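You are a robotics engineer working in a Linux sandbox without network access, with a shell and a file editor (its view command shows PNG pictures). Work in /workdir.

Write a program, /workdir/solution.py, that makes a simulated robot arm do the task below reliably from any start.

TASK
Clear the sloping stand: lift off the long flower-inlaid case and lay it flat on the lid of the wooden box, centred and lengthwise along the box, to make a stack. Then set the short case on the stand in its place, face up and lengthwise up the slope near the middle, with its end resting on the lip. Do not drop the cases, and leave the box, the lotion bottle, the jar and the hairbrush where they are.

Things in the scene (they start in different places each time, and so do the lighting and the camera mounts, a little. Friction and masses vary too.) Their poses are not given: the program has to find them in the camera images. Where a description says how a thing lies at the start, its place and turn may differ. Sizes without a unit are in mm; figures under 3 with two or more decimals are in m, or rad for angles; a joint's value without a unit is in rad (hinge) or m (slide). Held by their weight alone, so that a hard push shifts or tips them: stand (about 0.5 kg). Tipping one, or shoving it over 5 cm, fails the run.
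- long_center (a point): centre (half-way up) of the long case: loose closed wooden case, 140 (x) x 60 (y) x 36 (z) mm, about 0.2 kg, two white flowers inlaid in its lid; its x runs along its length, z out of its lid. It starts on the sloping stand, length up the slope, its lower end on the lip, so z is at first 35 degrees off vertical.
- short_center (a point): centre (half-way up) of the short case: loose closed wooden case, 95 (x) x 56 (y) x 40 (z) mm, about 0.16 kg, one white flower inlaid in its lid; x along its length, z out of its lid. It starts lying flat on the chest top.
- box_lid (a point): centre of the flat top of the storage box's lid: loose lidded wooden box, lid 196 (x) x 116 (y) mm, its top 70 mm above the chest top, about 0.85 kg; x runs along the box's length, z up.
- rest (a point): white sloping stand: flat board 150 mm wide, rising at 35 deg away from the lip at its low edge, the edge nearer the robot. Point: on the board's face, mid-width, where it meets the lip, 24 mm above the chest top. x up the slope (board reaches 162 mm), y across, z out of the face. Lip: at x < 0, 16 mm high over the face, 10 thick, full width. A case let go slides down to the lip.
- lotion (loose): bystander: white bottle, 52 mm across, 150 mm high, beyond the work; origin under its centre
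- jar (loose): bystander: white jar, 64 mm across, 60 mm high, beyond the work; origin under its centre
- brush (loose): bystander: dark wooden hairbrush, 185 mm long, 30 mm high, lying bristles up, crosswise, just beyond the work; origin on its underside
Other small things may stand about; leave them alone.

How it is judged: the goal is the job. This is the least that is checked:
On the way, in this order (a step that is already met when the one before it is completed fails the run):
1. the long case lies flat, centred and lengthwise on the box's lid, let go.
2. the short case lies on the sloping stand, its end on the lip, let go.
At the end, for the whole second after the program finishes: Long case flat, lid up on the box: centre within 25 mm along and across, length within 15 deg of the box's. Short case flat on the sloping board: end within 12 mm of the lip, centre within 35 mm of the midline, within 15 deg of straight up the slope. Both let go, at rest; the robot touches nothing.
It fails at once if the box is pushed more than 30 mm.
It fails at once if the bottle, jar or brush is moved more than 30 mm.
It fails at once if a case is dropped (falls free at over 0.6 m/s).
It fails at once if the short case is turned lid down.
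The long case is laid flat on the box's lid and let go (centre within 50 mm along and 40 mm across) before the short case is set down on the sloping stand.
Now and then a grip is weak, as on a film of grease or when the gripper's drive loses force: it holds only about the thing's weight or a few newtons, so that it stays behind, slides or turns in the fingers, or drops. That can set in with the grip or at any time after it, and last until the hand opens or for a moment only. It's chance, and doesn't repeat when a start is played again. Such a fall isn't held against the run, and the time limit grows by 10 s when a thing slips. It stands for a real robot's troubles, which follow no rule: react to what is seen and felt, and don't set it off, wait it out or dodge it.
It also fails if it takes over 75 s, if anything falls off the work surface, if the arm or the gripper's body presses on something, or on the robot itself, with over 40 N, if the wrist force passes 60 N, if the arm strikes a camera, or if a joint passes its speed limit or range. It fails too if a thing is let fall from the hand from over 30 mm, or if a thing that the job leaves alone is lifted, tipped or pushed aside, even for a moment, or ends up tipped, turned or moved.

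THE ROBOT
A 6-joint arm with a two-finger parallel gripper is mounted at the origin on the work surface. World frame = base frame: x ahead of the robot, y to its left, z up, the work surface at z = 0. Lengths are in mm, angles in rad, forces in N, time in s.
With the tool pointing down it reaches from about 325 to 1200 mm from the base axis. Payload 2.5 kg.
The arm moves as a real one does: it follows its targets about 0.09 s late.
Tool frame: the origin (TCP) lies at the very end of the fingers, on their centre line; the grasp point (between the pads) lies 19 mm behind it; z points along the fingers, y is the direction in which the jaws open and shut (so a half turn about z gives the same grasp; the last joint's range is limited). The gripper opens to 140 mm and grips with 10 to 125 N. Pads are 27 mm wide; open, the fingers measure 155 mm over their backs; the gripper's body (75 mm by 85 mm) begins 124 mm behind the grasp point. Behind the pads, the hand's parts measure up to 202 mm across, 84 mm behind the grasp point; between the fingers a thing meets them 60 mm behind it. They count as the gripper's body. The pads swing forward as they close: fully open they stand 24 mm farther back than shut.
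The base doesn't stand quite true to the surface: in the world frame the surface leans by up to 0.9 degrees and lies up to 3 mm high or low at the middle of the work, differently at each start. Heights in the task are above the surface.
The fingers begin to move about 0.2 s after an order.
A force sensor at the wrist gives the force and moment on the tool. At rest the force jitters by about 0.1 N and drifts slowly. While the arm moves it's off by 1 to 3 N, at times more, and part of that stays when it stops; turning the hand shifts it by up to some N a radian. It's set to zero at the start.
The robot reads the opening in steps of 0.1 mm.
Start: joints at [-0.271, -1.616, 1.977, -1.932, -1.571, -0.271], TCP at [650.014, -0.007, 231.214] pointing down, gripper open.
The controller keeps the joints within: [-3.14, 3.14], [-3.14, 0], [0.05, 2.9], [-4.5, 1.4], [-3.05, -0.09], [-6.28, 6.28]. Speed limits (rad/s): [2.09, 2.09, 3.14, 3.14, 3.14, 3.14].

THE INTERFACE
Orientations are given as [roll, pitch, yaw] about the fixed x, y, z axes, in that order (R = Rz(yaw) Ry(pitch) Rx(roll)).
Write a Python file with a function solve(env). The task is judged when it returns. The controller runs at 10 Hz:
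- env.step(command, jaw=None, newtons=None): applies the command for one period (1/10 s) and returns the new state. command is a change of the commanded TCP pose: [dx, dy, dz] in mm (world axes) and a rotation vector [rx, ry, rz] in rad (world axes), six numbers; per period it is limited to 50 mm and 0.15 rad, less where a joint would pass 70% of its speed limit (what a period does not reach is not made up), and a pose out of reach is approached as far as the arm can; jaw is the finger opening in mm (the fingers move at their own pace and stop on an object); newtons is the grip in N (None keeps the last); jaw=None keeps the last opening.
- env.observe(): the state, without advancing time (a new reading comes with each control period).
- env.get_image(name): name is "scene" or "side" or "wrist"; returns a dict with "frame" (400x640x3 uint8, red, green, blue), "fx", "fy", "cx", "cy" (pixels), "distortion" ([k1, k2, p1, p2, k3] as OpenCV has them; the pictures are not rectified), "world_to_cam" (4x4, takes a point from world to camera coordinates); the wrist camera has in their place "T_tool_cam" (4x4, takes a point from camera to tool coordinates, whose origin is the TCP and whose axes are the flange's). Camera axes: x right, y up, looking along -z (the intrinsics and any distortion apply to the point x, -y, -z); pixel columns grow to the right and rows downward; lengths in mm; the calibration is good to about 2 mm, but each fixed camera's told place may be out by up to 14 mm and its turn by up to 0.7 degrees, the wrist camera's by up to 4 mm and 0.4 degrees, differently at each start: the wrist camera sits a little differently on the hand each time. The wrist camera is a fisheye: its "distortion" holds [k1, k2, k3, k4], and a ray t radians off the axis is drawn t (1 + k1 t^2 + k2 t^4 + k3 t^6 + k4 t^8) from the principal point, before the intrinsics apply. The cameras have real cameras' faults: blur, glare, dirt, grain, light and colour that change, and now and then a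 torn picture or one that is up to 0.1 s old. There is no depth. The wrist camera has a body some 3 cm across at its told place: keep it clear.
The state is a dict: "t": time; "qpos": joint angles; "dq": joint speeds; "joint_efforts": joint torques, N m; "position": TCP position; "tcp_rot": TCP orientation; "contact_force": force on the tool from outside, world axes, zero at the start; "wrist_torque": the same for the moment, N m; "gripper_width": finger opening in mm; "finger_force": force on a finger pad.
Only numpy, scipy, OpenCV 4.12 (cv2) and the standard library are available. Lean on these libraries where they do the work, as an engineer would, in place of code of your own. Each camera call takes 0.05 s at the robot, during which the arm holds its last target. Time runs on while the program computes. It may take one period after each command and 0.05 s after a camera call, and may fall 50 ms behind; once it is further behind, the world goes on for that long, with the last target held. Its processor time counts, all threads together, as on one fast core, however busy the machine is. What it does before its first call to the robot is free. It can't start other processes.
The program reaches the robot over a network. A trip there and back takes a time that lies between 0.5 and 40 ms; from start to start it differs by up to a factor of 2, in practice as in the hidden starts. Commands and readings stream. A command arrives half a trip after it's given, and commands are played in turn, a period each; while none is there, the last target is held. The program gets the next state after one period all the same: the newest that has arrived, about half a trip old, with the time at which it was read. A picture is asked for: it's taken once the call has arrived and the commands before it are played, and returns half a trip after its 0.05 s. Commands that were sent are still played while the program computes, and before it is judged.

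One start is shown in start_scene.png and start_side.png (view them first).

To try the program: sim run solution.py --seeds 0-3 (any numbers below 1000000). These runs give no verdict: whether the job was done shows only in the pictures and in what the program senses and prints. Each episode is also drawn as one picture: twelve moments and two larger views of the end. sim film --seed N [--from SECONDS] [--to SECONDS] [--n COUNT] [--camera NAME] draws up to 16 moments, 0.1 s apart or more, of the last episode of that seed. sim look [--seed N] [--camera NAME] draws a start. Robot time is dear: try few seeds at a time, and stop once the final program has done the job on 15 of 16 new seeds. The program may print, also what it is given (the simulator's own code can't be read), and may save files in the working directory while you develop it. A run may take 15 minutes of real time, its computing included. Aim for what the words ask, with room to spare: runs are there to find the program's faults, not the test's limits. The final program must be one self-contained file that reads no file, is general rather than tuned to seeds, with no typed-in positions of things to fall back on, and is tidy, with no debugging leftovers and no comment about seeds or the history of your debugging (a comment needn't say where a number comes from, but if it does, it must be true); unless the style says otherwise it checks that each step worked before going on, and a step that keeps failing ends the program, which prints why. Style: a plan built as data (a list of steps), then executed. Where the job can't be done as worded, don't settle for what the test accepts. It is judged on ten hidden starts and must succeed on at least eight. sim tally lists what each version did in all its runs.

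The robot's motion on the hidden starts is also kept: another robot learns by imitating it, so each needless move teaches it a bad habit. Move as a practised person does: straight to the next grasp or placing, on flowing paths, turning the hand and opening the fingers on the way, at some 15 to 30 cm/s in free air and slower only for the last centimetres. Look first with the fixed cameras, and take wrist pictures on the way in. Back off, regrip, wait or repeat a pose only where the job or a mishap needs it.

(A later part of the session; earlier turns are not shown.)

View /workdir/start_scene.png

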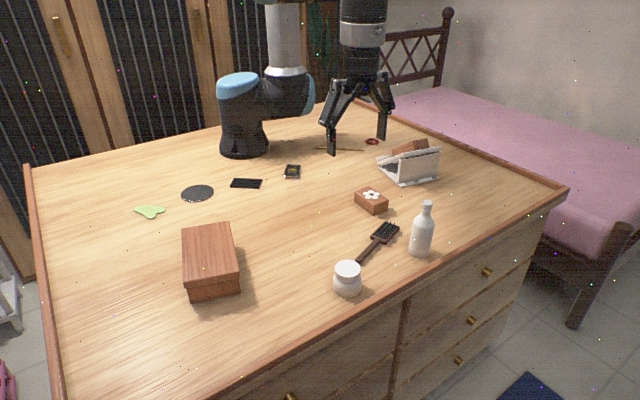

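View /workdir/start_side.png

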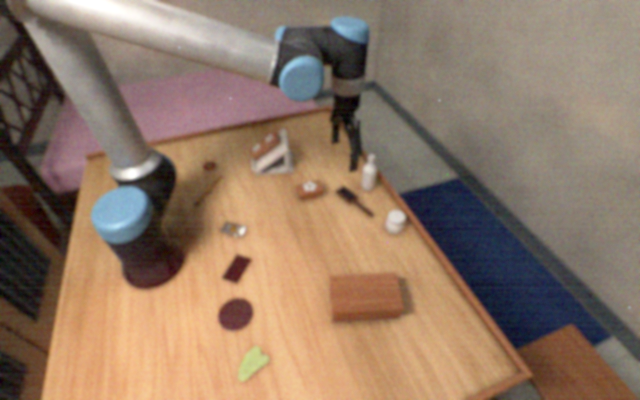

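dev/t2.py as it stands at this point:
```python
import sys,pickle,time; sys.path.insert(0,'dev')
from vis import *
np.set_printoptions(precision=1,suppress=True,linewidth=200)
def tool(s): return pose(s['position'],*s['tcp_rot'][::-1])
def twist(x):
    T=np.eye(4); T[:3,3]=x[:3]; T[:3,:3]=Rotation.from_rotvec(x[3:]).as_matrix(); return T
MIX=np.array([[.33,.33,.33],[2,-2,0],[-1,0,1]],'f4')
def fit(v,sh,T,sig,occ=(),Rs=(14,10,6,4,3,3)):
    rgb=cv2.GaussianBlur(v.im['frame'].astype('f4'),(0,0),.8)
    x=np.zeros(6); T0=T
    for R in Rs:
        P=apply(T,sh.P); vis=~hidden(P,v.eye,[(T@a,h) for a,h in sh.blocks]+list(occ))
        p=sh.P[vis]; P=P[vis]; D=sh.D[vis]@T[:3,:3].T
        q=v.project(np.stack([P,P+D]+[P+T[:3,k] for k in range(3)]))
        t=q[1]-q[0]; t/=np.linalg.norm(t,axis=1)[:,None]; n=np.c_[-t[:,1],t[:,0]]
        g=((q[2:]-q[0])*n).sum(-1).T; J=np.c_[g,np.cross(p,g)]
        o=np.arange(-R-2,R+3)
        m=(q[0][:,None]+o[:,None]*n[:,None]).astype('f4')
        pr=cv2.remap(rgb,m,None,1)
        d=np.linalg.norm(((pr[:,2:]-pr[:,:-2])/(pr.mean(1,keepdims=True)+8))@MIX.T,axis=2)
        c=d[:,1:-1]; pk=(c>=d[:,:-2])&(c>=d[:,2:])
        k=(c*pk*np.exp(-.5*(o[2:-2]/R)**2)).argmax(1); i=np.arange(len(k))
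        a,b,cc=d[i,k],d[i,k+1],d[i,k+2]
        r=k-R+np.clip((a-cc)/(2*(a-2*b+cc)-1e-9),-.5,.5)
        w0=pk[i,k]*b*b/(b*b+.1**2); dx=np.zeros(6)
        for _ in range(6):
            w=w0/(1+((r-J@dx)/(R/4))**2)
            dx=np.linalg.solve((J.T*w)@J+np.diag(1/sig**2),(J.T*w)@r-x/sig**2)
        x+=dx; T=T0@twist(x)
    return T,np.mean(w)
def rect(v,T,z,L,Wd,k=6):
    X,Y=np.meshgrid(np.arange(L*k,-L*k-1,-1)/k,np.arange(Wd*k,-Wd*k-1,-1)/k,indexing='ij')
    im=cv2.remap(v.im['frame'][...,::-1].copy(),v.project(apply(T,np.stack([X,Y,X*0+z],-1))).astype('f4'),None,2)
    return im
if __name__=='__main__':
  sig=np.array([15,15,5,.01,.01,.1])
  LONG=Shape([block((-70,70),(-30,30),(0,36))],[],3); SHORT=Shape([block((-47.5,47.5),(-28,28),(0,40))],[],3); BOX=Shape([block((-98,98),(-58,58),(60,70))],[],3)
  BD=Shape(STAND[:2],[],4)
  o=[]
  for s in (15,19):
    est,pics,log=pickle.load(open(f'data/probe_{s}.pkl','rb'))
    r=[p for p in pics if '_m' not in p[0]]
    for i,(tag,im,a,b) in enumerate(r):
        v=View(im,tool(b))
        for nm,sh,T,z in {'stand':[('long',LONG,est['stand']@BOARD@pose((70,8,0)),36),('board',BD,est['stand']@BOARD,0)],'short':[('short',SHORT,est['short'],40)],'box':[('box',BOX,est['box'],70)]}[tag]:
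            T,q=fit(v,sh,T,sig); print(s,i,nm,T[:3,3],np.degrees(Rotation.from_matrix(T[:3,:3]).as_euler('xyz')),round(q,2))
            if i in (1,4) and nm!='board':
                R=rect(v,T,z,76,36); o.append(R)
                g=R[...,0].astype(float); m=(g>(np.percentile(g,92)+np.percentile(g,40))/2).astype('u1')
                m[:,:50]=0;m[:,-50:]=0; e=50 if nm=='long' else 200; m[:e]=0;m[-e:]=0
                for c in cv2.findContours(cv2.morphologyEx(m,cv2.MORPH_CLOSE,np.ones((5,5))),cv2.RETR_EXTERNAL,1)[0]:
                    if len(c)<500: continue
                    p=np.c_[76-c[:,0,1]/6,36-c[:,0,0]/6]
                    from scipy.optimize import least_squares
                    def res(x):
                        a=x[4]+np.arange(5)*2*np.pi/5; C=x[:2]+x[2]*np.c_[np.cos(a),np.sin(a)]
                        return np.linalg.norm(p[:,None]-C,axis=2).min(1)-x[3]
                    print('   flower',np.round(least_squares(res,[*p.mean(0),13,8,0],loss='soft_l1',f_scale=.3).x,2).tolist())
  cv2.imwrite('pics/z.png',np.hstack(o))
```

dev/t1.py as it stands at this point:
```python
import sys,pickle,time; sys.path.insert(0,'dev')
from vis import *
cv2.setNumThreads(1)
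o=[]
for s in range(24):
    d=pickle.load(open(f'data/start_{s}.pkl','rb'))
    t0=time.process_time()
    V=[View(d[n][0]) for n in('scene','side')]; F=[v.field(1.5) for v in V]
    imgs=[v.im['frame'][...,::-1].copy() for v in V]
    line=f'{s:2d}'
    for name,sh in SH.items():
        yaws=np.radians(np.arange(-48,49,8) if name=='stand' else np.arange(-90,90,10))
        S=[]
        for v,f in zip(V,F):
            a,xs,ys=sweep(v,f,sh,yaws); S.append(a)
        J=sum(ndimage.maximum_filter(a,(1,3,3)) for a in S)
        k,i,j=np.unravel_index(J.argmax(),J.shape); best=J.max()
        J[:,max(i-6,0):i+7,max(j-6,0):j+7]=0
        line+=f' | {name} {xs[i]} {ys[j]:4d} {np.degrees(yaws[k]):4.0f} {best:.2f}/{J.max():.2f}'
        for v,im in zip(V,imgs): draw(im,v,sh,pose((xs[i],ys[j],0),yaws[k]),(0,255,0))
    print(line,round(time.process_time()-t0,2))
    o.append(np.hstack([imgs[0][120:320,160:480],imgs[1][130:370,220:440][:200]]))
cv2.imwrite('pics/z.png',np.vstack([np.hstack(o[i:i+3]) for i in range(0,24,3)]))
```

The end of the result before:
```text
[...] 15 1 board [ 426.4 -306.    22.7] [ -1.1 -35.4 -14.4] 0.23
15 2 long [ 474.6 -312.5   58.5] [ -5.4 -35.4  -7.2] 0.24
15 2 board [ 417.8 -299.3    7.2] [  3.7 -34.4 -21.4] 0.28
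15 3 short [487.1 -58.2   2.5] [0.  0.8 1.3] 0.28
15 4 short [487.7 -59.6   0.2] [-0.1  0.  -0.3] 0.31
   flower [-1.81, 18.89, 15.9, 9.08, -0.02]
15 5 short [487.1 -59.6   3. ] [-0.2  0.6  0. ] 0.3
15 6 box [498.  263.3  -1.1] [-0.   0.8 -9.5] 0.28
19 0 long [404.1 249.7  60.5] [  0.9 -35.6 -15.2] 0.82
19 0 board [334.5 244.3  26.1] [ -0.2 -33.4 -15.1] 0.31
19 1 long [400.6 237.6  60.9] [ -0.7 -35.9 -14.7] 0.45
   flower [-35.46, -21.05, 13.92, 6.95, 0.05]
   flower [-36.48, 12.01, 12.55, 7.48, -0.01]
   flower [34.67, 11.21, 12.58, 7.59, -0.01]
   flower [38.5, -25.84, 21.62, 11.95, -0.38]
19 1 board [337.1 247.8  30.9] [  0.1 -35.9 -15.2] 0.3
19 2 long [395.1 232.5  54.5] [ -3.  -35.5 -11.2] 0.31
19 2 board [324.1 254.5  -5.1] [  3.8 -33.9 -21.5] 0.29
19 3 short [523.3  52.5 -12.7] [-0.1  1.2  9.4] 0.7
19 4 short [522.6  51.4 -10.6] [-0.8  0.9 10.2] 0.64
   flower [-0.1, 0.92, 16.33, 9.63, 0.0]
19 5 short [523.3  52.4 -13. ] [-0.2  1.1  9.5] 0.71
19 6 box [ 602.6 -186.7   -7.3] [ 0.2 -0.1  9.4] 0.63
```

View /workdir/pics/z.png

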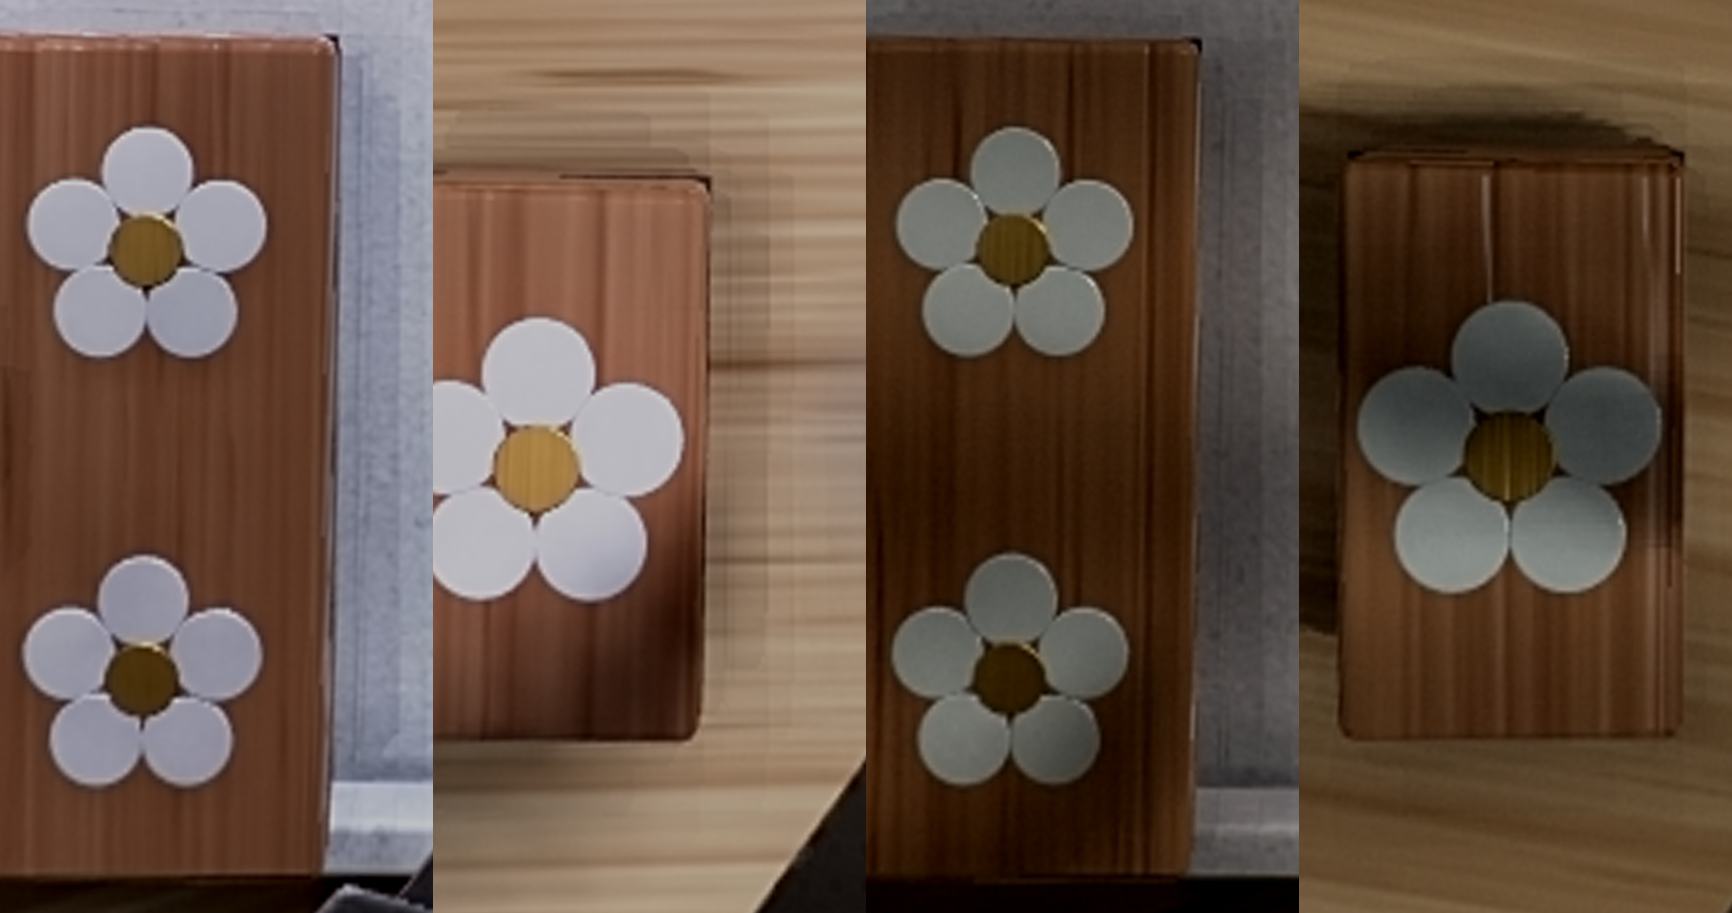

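```bash
cd /workdir; cat > dev/part1.py <<'E'
"""Stack the long case on the box, then set the short case on the sloping stand.

Things are found by matching edge models of their known shapes to the pictures: first over the
whole chest top with the fixed cameras, then finely with the wrist camera on the way in.
Lengths are in mm, angles in rad; poses are 4x4 matrices in the world frame.
"""
import itertools
from collections import namedtuple

import cv2
import numpy as np
from scipy import ndimage
from scipy.linalg import block_diag
from scipy.spatial.transform import Rotation

cv2.setNumThreads(1)
inv, norm, rad = np.linalg.inv, np.linalg.norm, np.radians
X, Y, Z = np.eye(3)


# ------------------------------------------------------------------------------------- geometry

def pose(p=(0, 0, 0), roll=0.0, pitch=0.0, yaw=0.0):
    T = np.eye(4)
    T[:3, :3] = Rotation.from_euler("xyz", [roll, pitch, yaw]).as_matrix()
    T[:3, 3] = p
    return T


def apply(T, points):
    return points @ T[:3, :3].T + T[:3, 3]


def moved(T, change):
    """T shifted and turned about its own origin by a six-vector in world axes."""
    out = T.copy()
    out[:3, 3] += change[:3]
    out[:3, :3] = Rotation.from_rotvec(change[3:]).as_matrix() @ T[:3, :3]
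    return out


def between(A, B):
    """The six-vector that moves A to B."""
    return np.r_[B[:3, 3] - A[:3, 3], Rotation.from_matrix(B[:3, :3] @ A[:3, :3].T).as_rotvec()]


def grid(*axes):
    return np.stack(np.meshgrid(*axes, indexing="ij"), -1).reshape(-1, len(axes)).astype(float)


def span(reach, step):
    n = int(np.ceil(reach / step))
    return np.arange(-n, n + 1) * step


def spread(shift, turn_deg):
    """Covariance of a pose from standard deviations along and about the world axes."""
    return np.diag(np.r_[np.ones(3) * shift, np.ones(3) * rad(turn_deg)] ** 2)


def block(xs, ys, zs, frame=np.eye(4)):
    """A cuboid, as (pose, half sizes), from its limits in a frame."""
    limits = np.array([xs, ys, zs], float)
    return frame @ pose(limits.mean(1)), np.ptp(limits, axis=1) / 2


def placed(T, blocks):
    return [(T @ frame, half) for frame, half in blocks]


def hidden(points, eye, blocks):
    """Which points a block hides from the eye."""
    out = np.zeros(len(points), bool)
    for T, half in blocks:
        start = ((points - T[:3, 3]) @ T[:3, :3]).T
        ray = ((eye - points) @ T[:3, :3]).T + 1e-9
        wall = np.copysign(half[:, None] - 0.05, ray)
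        enter, leave = ((-wall - start) / ray).max(0), ((wall - start) / ray).min(0)
        out |= np.maximum(enter, 0) < np.minimum(leave, 1)
    return out


def distance(points, blocks):
    """Signed distance from each point to the nearest block."""
    out = np.full(points.shape[:-1], np.inf)
    for T, half in blocks:
        q = np.abs((points - T[:3, 3]) @ T[:3, :3]) - half
        out = np.minimum(out, norm(np.maximum(q, 0), axis=-1) + np.minimum(q.max(-1), 0))
    return out


# --------------------------------------------------------------------------------------- shapes

def block_lines(T, half):
    corners = grid((-1, 1), (-1, 1), (-1, 1))
    return [apply(T, np.array([a, b]) * half)
            for a, b in itertools.combinations(corners, 2) if (a != b).sum() == 1]


def arc(centre, radius, start=0.0, end=2 * np.pi):
    a = np.linspace(start, end, 33)
    return np.add(centre, radius * np.c_[np.cos(a), np.sin(a), 0 * a])


def flower(centre, radius):
    petals = [arc(np.add(centre, 0.625 * radius * np.array([np.cos(a), np.sin(a), 0])),
                  0.375 * radius, a - 1.7, a + 1.7) for a in np.arange(5) * 0.4 * np.pi]
    return petals + [arc(centre, 0.3 * radius)]


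def sample(lines, step):
    """Points spaced evenly along polylines, and the lines' directions there."""
    points, directions = [], []
    for line in lines:
        s = np.r_[0, np.cumsum(norm(np.diff(line, axis=0), axis=1))]
        n = int(round(s[-1] / step))
        at = (np.arange(n) + 0.5) * s[-1] / max(n, 1)
        a, b = (np.column_stack([np.interp(at + d, s, c) for c in line.T]) for d in (-0.5, 0.5))
        points.append((a + b) / 2)
        directions.append(b - a)
    return np.vstack(points), np.vstack(directions)


class Shape:
    """Solid blocks and the lines that a camera sees on them, sampled coarsely and finely."""

    def __init__(self, blocks, step, marks=(), upright_round=False):
        self.blocks, self.round = blocks, upright_round
        self.half = blocks[0][1]
        self.opaque = [] if upright_round else blocks
        lines = [line for b in self.opaque for line in block_lines(*b)] + list(marks)
        self.coarse, self.fine = sample(lines, step), sample(lines, step / 3)


def case_shape(size, flowers, radius):
    half = np.array(size) / 2
    marks = [line for x in flowers for line in flower((x, 0, half[2] + 0.3), radius)]
    return Shape([(np.eye(4), half)], 12, marks)


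def round_shape(profile):
    """A turned thing from its (radius, height) profile, as seen from its +x side."""
    r, z = np.array(profile, float).T
    marks = [np.c_[0 * r, side * r, z] for side in (-1, 1)]
    marks += [arc((0, 0, z[-1]), r[-1]), arc((0, 0, 0), r[0], -np.pi / 2, np.pi / 2)]
    blocks = [block((-a, a), (-a, a), (lo, hi)) for a, lo, hi in zip(r, z, z[1:])]
    return Shape(blocks, 10, marks, upright_round=True)


BOARD = pose((0, 0, 24), pitch=-rad(35))      # the stand's rest point, in the stand's frame
LID = pose((0, 0, 70))                        # the middle of the lid, in the box's frame
LONG_SEAT = BOARD @ pose((70, 0, 18))         # the long case as it starts, in the stand's frame
STAND_BLOCKS = [block((-10, 162), (-75, 75), (-10, 0), BOARD),
                block((-10, 0), (-75, 75), (0, 16), BOARD),
                block((-12, 140), (-75, 75), (0, 8)),
                block((112, 122), (-75, 75), (8, 92))]
SHAPES = {
    "long": case_shape((140, 60, 36), (-35, 35), 19.8),
    "short": case_shape((95, 56, 40), (0,), 24.7),
    "box": Shape([block((-98, 98), (-58, 58), (54, 70)), block((-95, 95), (-55, 55), (0, 54))], 22),
    "stand": Shape(STAND_BLOCKS, 22),
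    "bottle": round_shape([(26, 0), (26, 95), (11, 118), (12, 150)]),
    "jar": round_shape([(32, 0), (32, 40), (30, 60)]),
}
LOADED_STAND = Shape(STAND_BLOCKS + placed(LONG_SEAT, SHAPES["long"].blocks), 24,
                     [apply(LONG_SEAT, arc((x, 0, 18.3), 17)) for x in (-35, 35)])


def hand_blocks(opening):
    """The gripper in the tool frame: pads, knuckles and body."""
    w = opening / 2
    blocks = [block((-38, 38), (-43, 43), (-230, -165))]
    for side in (-1, 1):
        blocks += [block((-15, 15), (side * w, side * (w + 10)), (-70, 0)),
                   block((-17, 17), (side * w, side * (w + 36)), (-115, -62)),
                   block((-20, 20), (side * 12, side * (w + 30)), (-165, -110))]
    return blocks


# --------------------------------------------------------------------------------------- vision

COLOUR_MIX = np.array([[0.33, 0.33, 0.33], [2, -2, 0], [-1, 0, 1]], "f4")  # light, red, blue


class View:
    """One picture, its camera model, and a map of the direction of its edges."""

    def __init__(self, image, tool=None, velocity=np.zeros(6)):
        self.tool, self.velocity = tool, velocity
        to_cam = image["world_to_cam"] if tool is None else inv(tool @ image["T_tool_cam"])
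        self.to_cam = np.diag([1.0, -1, -1, 1]) @ to_cam
        self.eye = inv(to_cam)[:3, 3]
        self.focal = np.array([image["fx"], image["fy"]])
        self.centre = np.array([image["cx"], image["cy"]])
        self.k = np.asarray(image["distortion"])
        self.size = np.array(image["frame"].shape[1::-1])
        self.rgb = cv2.GaussianBlur(cv2.medianBlur(image["frame"], 3).astype("f4"), (0, 0), 0.8)
        colour = cv2.transform(cv2.log(self.rgb + 8), COLOUR_MIX)
        gx, gy = (cv2.Sobel(colour, -1, *d, scale=1 / 8) for d in ((1, 0), (0, 1)))
        xx, yy, xy = (cv2.transform(g, np.ones((1, 3), "f4")) for g in (gx * gx, gy * gy, gx * gy))
        energy = xx + yy
        clutter = cv2.resize(cv2.blur(np.sqrt(energy[::4, ::4]), (15, 15)), tuple(self.size))
        scale = energy + 1.5 * clutter ** 2 + 1e-6
        self.edges = cv2.GaussianBlur(cv2.merge([(xx - yy) / scale, 2 * xy / scale]), (0, 0), 1.5)

    def project(self, points):
        cam = apply(self.to_cam, points)
        xy, z, k = cam[..., :2], cam[..., 2:], self.k
        if self.tool is not None:
            r = norm(xy, axis=-1, keepdims=True) + 1e-9
            t = np.arctan2(r, z)
            xy = xy / r * t * np.polyval([*k[::-1], 1], t * t)
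        else:
            xy = xy / z
            q = np.minimum((xy * xy).sum(-1, keepdims=True), 1.5)
            tangential = k[[3, 2]]
            gain = np.polyval([k[4], k[1], k[0], 1], q) + 2 * (xy @ tangential)[..., None]
            xy = xy * gain + q * tangential
        return xy * self.focal + self.centre

    def sees(self, points, blocks):
        uv = self.project(points)
        return ((uv > 3) & (uv < self.size - 4)).all(1) & ~hidden(points, self.eye, blocks)

    def doubt(self, point):
        """Covariance of this picture's own error (mounting, age) on a pose at the point."""
        if self.tool is None:
            return spread(8, 0.5)
        drift = self.velocity.copy()
        drift[:3] += np.cross(drift[3:], point - self.tool[:3, 3])
        return spread(1.5, 0.4) + np.outer(drift, drift) * 0.04 ** 2


def match(view, shape, poses, shifts, blocks=(), fine=False):
    """How well the shape's edges agree with the picture, for every pose and shift of it."""
    p, d = shape.fine if fine else shape.coarse
    poses = np.asarray(poses)
    R, origin = poses[:, :3, :3], poses[:, :3, 3]
    points = (p @ R.transpose(0, 2, 1) + origin[:, None]).reshape(-1, 3)
    along = (d @ R.transpose(0, 2, 1)).reshape(-1, 3)
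    eyes = np.repeat(np.einsum("kji,kj->ki", R, view.eye - origin), len(p), 0)
    facing = ~hidden(np.tile(p, (len(poses), 1)), eyes, shape.opaque)
    seen = np.flatnonzero(facing)
    seen = seen[view.sees(points[seen], blocks)]
    if len(seen) == 0:
        return np.zeros((len(poses), len(shifts)))
    points = points[seen]
    uv = view.project(np.stack([points, points + along[seen], points + X, points + Y, points + Z]))
    uv[1:] -= uv[0]
    uv = uv.astype("f4")
    terms = np.c_[np.ones(len(shifts)), shifts].astype("f4").T
    found = cv2.remap(view.edges, *(uv[[0, 2, 3, 4], :, i].T @ terms for i in (0, 1)),
                      cv2.INTER_NEAREST)
    (tu, tv), length = uv[1].T, norm(uv[1], axis=1) + 1e-6
    owner = np.equal.outer(np.arange(len(poses)), seen // len(p)).astype("f4")
    share = owner.sum(1) / facing.reshape(len(poses), -1).sum(1)
    owner *= (np.minimum(2 * share, 1) / (owner @ length + 1e-6))[:, None].astype("f4")
    cos, sin = cv2.split(found)
    return (owner * ((tv * tv - tu * tu) / length)) @ cos - (owner * (2 * tu * tv / length)) @ sin


def agreement(view, shape, T, blocks=()):
    return match(view, shape, [T], np.zeros((1, 3)), blocks, fine=True)[0, 0]


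def search(view, shape, poses, shifts, blocks=()):
    score = match(view, shape, poses, shifts, blocks)
    k, m = np.unravel_index(score.argmax(), score.shape)
    return moved(poses[k], np.r_[shifts[m], 0, 0, 0])


def align(view, shape, T, prior, cov, blocks=()):
    """Pull the shape's edges onto the picture's, from T. Returns the pose and its covariance."""
    stiffness = inv(cov)
    p, d = shape.fine
    hessian = stiffness
    for reach in (6, 4, 3, 2):
        points = apply(T, p)
        seen = view.sees(points, placed(T, shape.opaque) + list(blocks))
        if seen.sum() < 12:
            break
        points, along = points[seen], d[seen] @ T[:3, :3].T
        uv = view.project(np.stack([points, points + along, points + X, points + Y, points + Z]))
        tangent = uv[1] - uv[0]
        normal = tangent[:, ::-1] * [-1, 1] / (norm(tangent, axis=1, keepdims=True) + 1e-9)
        gradient = ((uv[2:] - uv[0]) * normal).sum(-1).T
        J = np.c_[gradient, np.cross(points - T[:3, 3], gradient)]

        offsets = np.arange(-reach - 2, reach + 3)
        across = (uv[0][:, None] + offsets[:, None] * normal[:, None]).astype("f4")
        profile = cv2.remap(view.rgb, across, None, cv2.INTER_LINEAR)
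        contrast = (profile[:, 2:] - profile[:, :-2]) / (profile.mean(1, keepdims=True) + 8)
        strength = norm(contrast @ COLOUR_MIX.T, axis=2)
        inner = strength[:, 1:-1]
        peak = (inner >= strength[:, :-2]) & (inner >= strength[:, 2:])
        k = (inner * peak * np.exp(-0.5 * (offsets[2:-2] / reach) ** 2)).argmax(1)
        rows = np.arange(len(k))
        a, b, c = (strength[rows, k + i] for i in range(3))
        miss = k - reach + np.clip((a - c) / (2 * (a - 2 * b + c) - 1e-9), -0.5, 0.5)
        trust = 0.4 * peak[rows, k] * b * b / (b * b + (0.5 * np.median(b)) ** 2 + 1e-6)

        change, strain = np.zeros(6), between(prior, T)
        for _ in range(4):
            weighted = J.T * (trust / (1 + ((miss - J @ change) * 3 / reach) ** 2))
            hessian = weighted @ J + stiffness
            change = np.linalg.solve(hessian, weighted @ miss - stiffness @ strain)
        T = moved(T, change)
    return T, inv(hessian)


class Thing:
    """A shape with an estimated pose."""

    def __init__(self, shape, T, cov):
        self.shape, self.T, self.cov = shape, T, cov

    @property
    def blocks(self):
        return placed(self.T, self.shape.blocks)

    def update(self, view, start, blocks=(), least=0.2):
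        """Fit from the start pose and blend the result in if the picture bears it out."""
        total = self.cov + view.doubt(self.T[:3, 3])
        T, left = align(view, self.shape, start, self.T, total, blocks)
        self.seen, self.score = T, agreement(view, self.shape, T, blocks)
        if self.score < least:
            return False
        gain = self.cov @ inv(total)
        self.T = moved(self.T, gain @ between(self.T, T))
        self.cov = self.cov - gain @ (total - left) @ gain.T
        return True

    def track(self, view, blocks=(), ends=(0,)):
        """Search around the estimate as far as its doubt reaches, then update it."""
        sigma = np.sqrt(np.diag(self.cov + view.doubt(self.T[:3, 3])))
        shifts = grid(*(span(min(3 * s + 4, 45), 2.5) for s in sigma[:2]), [0])
        poses = [moved(self.T, np.r_[0, 0, 0, 0, 0, a]) @ pose(yaw=end)
                 for a in span(min(2.5 * sigma[5], rad(20)), rad(3)) for end in ends]
        start = search(view, self.shape, poses, shifts, blocks)
        if start[:3, 0] @ self.T[:3, 0] < 0:
            self.T = self.T @ pose(yaw=np.pi)
        return self.update(view, start, blocks)


def facing(view, x, y):
    return pose((x, y, 0), yaw=np.arctan2(view.eye[1] - y, view.eye[0] - x))


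def sweep(views, shape, stances, xs, ys, taken=()):
    """The best place for a shape over an area, as (score, the pose that each view prefers)."""
    step, n = 8, 15
    offsets = span(step * (n // 2), step)
    xs, ys = (np.arange(lo + offsets[-1], hi + offsets[-1], step * n) for lo, hi in (xs, ys))
    shifts = grid(offsets, offsets, [0])

    def posed(view, x, y):
        return (facing(view, x, y) if shape.round else pose((x, y, 0))) @ np.asarray(stances)

    maps = [np.block([[match(view, shape, posed(view, x, y), shifts).reshape(-1, n, n)
                       for y in ys] for x in xs]) for view in views]
    xs, ys = ((v[:, None] + offsets).ravel() for v in (xs, ys))
    joint = np.mean([ndimage.maximum_filter(m, (1, 3, 3)) + ndimage.maximum_filter(m, (1, 5, 5))
                     for m in maps], axis=0) / 2
    for k, stance in enumerate(stances):
        centres = grid(xs, ys, [max(stance[2, 3], 20)])
        joint[k][distance(centres, taken).reshape(joint.shape[1:]) < 10] = 0
    k, i, j = np.unravel_index(joint.argmax(), joint.shape)
    turns = [0] if shape.round else span(rad(9), rad(3))
    near = grid(span(24, 3), span(24, 3), [0])
    return joint.max(), [
        search(view, shape, [moved(posed(view, xs[i], ys[j])[k], np.r_[0, 0, 0, 0, 0, a])
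                             for a in turns], near) for view in views]


def mean_pose(poses):
    return moved(poses[0], np.mean([between(poses[0], T) for T in poses], axis=0))
E
cat > dev/t3.py <<'E'
import sys,pickle,time; sys.path.insert(0,'dev')
from part1 import *
np.set_printoptions(precision=1,suppress=True,linewidth=200)
def tool(s): return pose(s['position'],*s['tcp_rot'])
def show(T): return f"{T[:3,3]} {np.degrees(Rotation.from_matrix(T[:3,:3]).as_euler('xyz'))}"
def draw(img,view,sh,T,col,k=1,blocks=(),o=(0,0)):
    P=apply(T,sh.fine[0]); vis=view.sees(P,placed(T,sh.opaque)+list(blocks))
    for u in view.project(P[vis]): cv2.circle(img,tuple(np.round((u-o+.5)*k-.5).astype(int)),1 if k>1 else 0,col,-1)
if __name__=='__main__':
  o=[]
  for s in (15,19):
    est,pics,log=pickle.load(open(f'data/probe_{s}.pkl','rb'))
    last={}
    for i,(tag,im,a,b) in enumerate(pics):
        nm0=tag.replace('_m','')
        vel=between(tool(a),tool(b))/(b['t']-a['t'])
        t0=time.process_time()
        v=View(im,tool(b)); hb=placed(tool(b),hand_blocks(b['gripper_width']))
        img=cv2.resize(im['frame'][...,::-1],None,fx=2,fy=2,interpolation=2); occ=[]
        for nm,T in {'stand':[('long',est['stand']@LONG_SEAT),('stand',est['stand'])],'short':[('short',est['short']@pose((0,0,20)))],'box':[('box',est['box'])]}[nm0]:
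            th=Thing(SHAPES[nm],T,spread((12,12,6),(.6,.6,4))); th.track(v,hb+occ)
            print(s,tag,nm,show(th.seen),round(th.score,2),'v',vel[:3],round(time.process_time()-t0,3))
            draw(img,v,th.shape,th.seen,(0,255,0),2,hb+occ); occ=th.blocks
        if '_m' not in tag:
            draw(img,v,Shape(hand_blocks(b['gripper_width']),6),tool(b),(0,0,255),2)
            o.append(img[100:,200:1000])
  cv2.imwrite('pics/z.png',np.vstack([np.hstack([o[0],o[2]]),np.hstack([o[4],o[6]])]))
E
export OMP_NUM_THREADS=1 OPENBLAS_NUM_THREADS=1; python3 dev/t3.py
```

View /workdir/pics/z.png

```text
15 stand_m long [ 460.2 -297.6   75. ] [  0.1 -35.3 -15.9] 0.28 v [-177.5 -221.1  -53.3] 0.031
15 stand_m stand [ 419.1 -291.4   -1.4] [  0.2  -0.2 -19.1] 0.41 v [-177.5 -221.1  -53.3] 0.047
15 stand_m long [ 459.1 -296.4   78.5] [  0.2 -35.5 -16.5] 0.29 v [-172.9 -212.7  -54.3] 0.028
15 stand_m stand [ 413. -293.    4.] [  0.6  -0.5 -16.1] 0.48 v [-172.9 -212.7  -54.3] 0.043
15 stand_m long [ 464.5 -300.4   64.8] [ -0.6 -34.6 -16.2] 0.49 v [-153.2 -189.2  -48.3] 0.022
15 stand_m stand [ 414.  -294.2   -0.5] [  0.1  -0.  -17.2] 0.75 v [-153.2 -189.2  -48.3] 0.036
15 stand_m long [ 466.  -297.7   66.6] [ -0.2 -34.8 -16.7] 0.51 v [-115.8 -143.7  -36.5] 0.022
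15 stand_m stand [ 412.9 -294.4    0.8] [ -0.1  -0.2 -16.9] 0.72 v [-115.8 -143.7  -36.5] 0.036
15 stand_m long [ 468.3 -295.7   66.7] [  0.2 -34.5 -16.7] 0.66 v [-71.3 -89.4 -21.5] 0.023
15 stand_m stand [ 416.6 -293.    -3.3] [ -0.   -0.1 -16.4] 0.7 v [-71.3 -89.4 -21.5] 0.037
15 stand_m long [ 467.6 -293.5   71.7] [  1.3 -34.5 -16.1] 0.73 v [-20.7 -25.8  -6.3] 0.023
15 stand_m stand [ 419.5 -291.5   -5.8] [  0.    0.3 -15.8] 0.61 v [-20.7 -25.8  -6.3] 0.037
15 stand long [ 468.8 -290.9   73.2] [  1.2 -34.5 -15.6] 0.71 v [0. 0. 0.] 0.023
15 stand stand [ 421.  -288.8   -5.9] [ -0.1   0.5 -15.7] 0.54 v [0. 0. 0.] 0.038
15 stand_m long [ 471.  -291.4   69.8] [  1.1 -34.1 -15.7] 0.74 v [ 57.8 -15.4 -87.8] 0.02
15 stand_m stand [ 418.6 -286.3   -2.3] [ -0.    0.  -15.7] 0.35 v [ 57.8 -15.4 -87.8] 0.033
15 stand_m long [ 469.3 -290.8   72.3] [  1.1 -34.1 -15.6] 0.73 v [ 18.2  -4.3 -28.8] 0.025
15 stand_m stand [ 418.  -286.1   -1.1] [  0.   -0.  -15.8] 0.35 v [ 18.2  -4.3 -28.8] 0.037
15 stand long [ 468.6 -290.6   73.6] [  1.2 -34.1 -15.6] 0.74 v [-0.  -0.   0.1] 0.019
15 stand stand [ 422.1 -288.7   -6.7] [ -0.    0.1 -15.8] 0.54 v [-0.  -0.   0.1] 0.032
15 stand_m long [ 469.4 -291.1   77.6] [  1.2 -34.3 -16.2] 0.65 v [ 53.7 -19.3 115.1] 0.022
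15 stand_m stand [ 422.3 -289.4   -1.3] [  0.    0.2 -15.6] 0.54 v [ 53.7 -19.3 115.1] 0.036
15 stand_m long [ 468.1 -290.7   76.8] [  1.2 -34.  -16. ] 0.64 v [ 53.6 -20.7 113. ] 0.023
15 stand_m stand [ 425.9 -290.5   -0.1] [  0.1  -0.1 -15.4] 0.5 v [ 53.6 -20.7 113. ] 0.036
15 stand_m long [ 467.4 -290.2   75.1] [  1.2 -34.2 -16.1] 0.61 v [ 37.6 -13.8  77.6] 0.022
15 stand_m stand [ 430.1 -291.3    1.6] [  0.2  -0.2 -15.4] 0.45 v [ 37.6 -13.8  77.6] 0.036
15 stand_m long [ 467.7 -290.2   72.4] [  1.3 -34.8 -16.1] 0.6 v [11.6 -4.2 23.7] 0.026
15 stand_m stand [ 435.2 -292.1    4. ] [  0.1   0.1 -15.7] 0.45 v [11.6 -4.2 23.7] 0.041
15 stand long [ 467.9 -290.2   71. ] [  1.3 -34.9 -16.1] 0.6 v [ 0.  -0.   0.1] 0.025
15 stand stand [ 430.7 -291.2   -0.5] [  0.3   0.1 -15.4] 0.44 v [ 0.  -0.   0.1] 0.04
15 short_m short [484.8 -31.7  24.9] [0.4 0.4 1.5] 0.44 v [ -4.3 241.7 -27.4] 0.019
15 short_m short [485.3 -30.4  26.5] [-0.1  0.3 -0.4] 0.48 v [ -3.6 238.  -26.4] 0.017
15 short_m short [487.2 -32.   28.3] [-0.1  0.4  1.9] 0.42 v [ -4.1 197.6 -23.1] 0.018
15 short_m short [486.  -35.3  22.7] [ 0.5  0.  -1.5] 0.49 v [ -2.8 126.4 -14.8] 0.018
15 short_m short [486.  -38.4  19.9] [ 0.6 -0.2 -1.2] 0.55 v [-0.8 34.5 -4.1] 0.018
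15 short short [486.  -40.3  20.2] [ 0.5 -0.3 -1.2] 0.54 v [ 0. -0.  0.] 0.018
15 short_m short [486.1 -40.4  13.5] [ 0.8  0.1 -1.6] 0.56 v [  -3.     1.4 -180.4] 0.019
15 short_m short [485.9 -40.5  16.3] [ 0.8 -0.4 -1.5] 0.54 v [ -2.7   1.3 -58.8] 0.021
15 short short [485.7 -40.4  17.1] [ 0.7 -0.4 -1.4] 0.54 v [ 0.1 -0.   0.1] 0.018
15 short_m short [485.6 -40.4  25.5] [ 0.5 -0.2 -1.5] 0.56 v [  2.3  -1.  177.3] 0.019
15 short_m short [486.  -40.2  22.6] [ 0.5 -0.2 -1.4] 0.56 v [ 2.  -0.9 57.1] 0.022
15 short short [486.  -40.3  20.2] [ 0.5 -0.3 -1.2] 0.54 v [-0.  0. -0.] 0.021
15 box_m box [501.7 293.5   2.2] [-0.2 -0.3 -8.9] 0.49 v [  6.2 295.4 -27.8] 0.017
15 box_m box [500.2 287.1   5.3] [-0.2  0.1 -9.4] 0.44 v [  6.  284.1 -26.9] 0.02
15 box_m box [501.4 287.   -4.4] [ 0.2 -0.1 -9.1] 0.49 v [  4.9 235.2 -22.2] 0.019
15 box_m box [501.1 284.   -2.8] [-0.2 -0.  -8.5] 0.52 v [  2.9 146.4 -13.9] 0.015
15 box_m box [501.1 276.2  -4.3] [-0.1 -0.  -8.4] 0.67 v [ 0.8 41.1 -4.1] 0.015
15 box box [501.2 274.1  -4.3] [-0.1 -0.  -8.4] 0.63 v [ 0.  -0.1 -0. ] 0.015
19 stand_m long [338.7 192.5  78.9] [ -0. -35. -28.] 0.0 v [-238.2  180.9  -54. ] 0.016
19 stand_m stand [346.6 252.4   0.4] [  0.4  -0.1 -15.4] 0.27 v [-238.2  180.9  -54. ] 0.028
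19 stand_m long [395.  190.8  78.5] [  0.5 -35.1 -15.3] 0.26 v [-238.6  180.1  -55.5] 0.02
19 stand_m stand [336.6 252.1  -0.9] [  0.8   0.2 -14. ] 0.37 v [-238.6  180.1  -55.5] 0.031
19 stand_m long [381.6 260.4  76.7] [  0.  -35.  -16.3] 0.34 v [-211.3  158.7  -48.7] 0.02
19 stand_m stand [334.  255.2   0.2] [  0.   -0.  -15.5] 0.57 v [-211.3  158.7  -48.7] 0.032
19 stand_m long [385.1 258.4  74.5] [  0.1 -35.1 -15.6] 0.51 v [-162.7  123.4  -35.4] 0.019
19 stand_m stand [336.6 254.1  -1. ] [  0.    0.2 -15.7] 0.71 v [-162.7  123.4  -35.4] 0.032
19 stand_m long [389.4 256.7  71.6] [  1.  -35.  -15.1] 0.66 v [-97.4  73.1 -22.2] 0.023
19 stand_m stand [338.7 251.9  -2.5] [ -0.   -0.  -15.6] 0.58 v [-97.4  73.1 -22.2] 0.037
19 stand_m long [391.2 253.5  76.1] [  1.1 -34.7 -15.1] 0.68 v [-27.4  20.9  -6.3] 0.021
19 stand_m stand [342.6 248.9  -3. ] [ -0.1  -0.1 -15.6] 0.59 v [-27.4  20.9  -6.3] 0.036
19 stand long [392.  252.4  76.9] [  0.9 -34.7 -15.1] 0.67 v [ 0. -0.  0.] 0.021
19 stand stand [343.6 247.9  -2.7] [ -0.1  -0.2 -15.5] 0.58 v [ 0. -0.  0.] 0.035
19 stand_m long [395.3 251.4  71.6] [  1.2 -35.1 -15.2] 0.69 v [ 56.  -18.1 -87.8] 0.02
19 stand_m stand [345.5 247.2  -6.4] [ -0.1   0.3 -15.5] 0.6 v [ 56.  -18.1 -87.8] 0.033
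19 stand_m long [392.6 252.2  75.5] [  1.3 -34.7 -15.3] 0.69 v [ 17.3  -5.7 -27.5] 0.02
19 stand_m stand [343.9 247.8  -3.7] [ -0.1   0.2 -15.5] 0.57 v [ 17.3  -5.7 -27.5] 0.032
19 stand long [391.8 252.3  76.7] [  1.2 -34.7 -15.2] 0.68 v [-0. -0.  0.] 0.019
19 stand stand [343.1 248.   -2.5] [ -0.    0.1 -15.5] 0.56 v [-0. -0.  0.] 0.031
19 stand_m long [392.2 252.8  80.6] [  1.2 -34.3 -15.5] 0.59 v [ 54.8 -14.6 116.4] 0.019
19 stand_m stand [342.7 248.4   1.6] [  0.1   0.4 -15.3] 0.65 v [ 54.8 -14.6 116.4] 0.033
19 stand_m long [391.1 253.5  78.8] [  1.3 -34.5 -15.6] 0.57 v [ 55.5 -13.8 112.3] 0.022
19 stand_m stand [342.  248.6   1.6] [  0.2   0.3 -15.1] 0.59 v [ 55.5 -13.8 112.3] 0.036
19 stand_m long [390.1 253.9  76.2] [  1.2 -34.8 -15.7] 0.56 v [38.6 -9.9 76.5] 0.021
19 stand_m stand [342.1 248.7   1.8] [  0.2   0.6 -15.1] 0.52 v [38.6 -9.9 76.5] 0.036
19 stand_m long [389.8 253.9  73.4] [  1.1 -34.9 -15.5] 0.56 v [10.9 -2.9 20.9] 0.02
19 stand_m stand [348.4 247.2   2. ] [  0.1  -0.1 -15.3] 0.44 v [10.9 -2.9 20.9] 0.035
19 stand long [390.1 253.8  72.2] [  1.  -35.  -15.5] 0.54 v [-0.  -0.   0.1] 0.021
19 stand stand [354.4 245.6   5. ] [  0.2  -0.1 -15.3] 0.43 v [-0.  -0.   0.1] 0.036
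19 short_m short [536.3  46.6  27. ] [-0.1  0.2 10.8] 0.42 v [ 107.5 -166.8  -27.7] 0.018
19 short_m short [535.9  45.2  26.6] [-0.5  0.1 10. ] 0.46 v [ 103.6 -160.6  -26.7] 0.018
19 short_m short [533.2  46.3  25. ] [ 0.   0.1 10.4] 0.48 v [  85.6 -132.8  -22.1] 0.019
19 short_m short [527.7  48.3  10.9] [-0.1  0.4 10. ] 0.52 v [ 52.9 -82.1 -13.7] 0.018
19 short_m short [525.1  51.3   9.4] [-0.1  0.4  9.7] 0.53 v [ 15.1 -23.4  -4. ] 0.019
19 short short [524.3  52.5   9.4] [-0.   0.4  9.6] 0.5 v [-0.1 -0.  -0. ] 0.019
19 short_m short [526.   52.6  10.8] [ 0.1 -0.3 10.5] 0.5 v [  -3.4    0.6 -178.7] 0.02
19 short_m short [524.6  52.3  12.9] [-0.2 -0.   9.9] 0.52 v [ -1.9   0.4 -55.7] 0.02
19 short short [525.3  52.4  17.4] [-0.1  0.1 10.3] 0.52 v [ 0.1 -0.   0. ] 0.02
19 short_m short [523.5  52.6  16.8] [-0.1  0.5  9.4] 0.52 v [  1.5  -0.2 179.4] 0.019
19 short_m short [524.   52.5  11.4] [-0.   0.5  9.5] 0.49 v [ 1.4 -0.3 56.9] 0.019
19 short short [524.2  52.5   9. ] [-0.   0.5  9.5] 0.5 v [-0.  0. -0.] 0.02
19 box_m box [ 597.7 -156.1    4.8] [ 0.  -0.1  9.5] 0.4 v [  71.6 -216.   -27. ] 0.018
19 box_m box [ 602.5 -162.8    2.8] [-0.1  0.   8.3] 0.38 v [  71.5 -213.9  -26.3] 0.019
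19 box_m box [ 604.8 -197.2   -0.2] [0.  0.  9.3] 0.45 v [  58.8 -176.9  -22. ] 0.017
19 box_m box [ 604.2 -193.9   -3.4] [0.  0.  9.3] 0.43 v [  37.6 -112.9  -12.6] 0.016
19 box_m box [ 599.3 -174.4    4.7] [ 0.  0. 10.] 0.46 v [ 10.3 -31.2  -4. ] 0.016
19 box box [ 599.2 -173.4    5.5] [-0.   0.  10.6] 0.46 v [ 0.  0. -0.] 0.017
```

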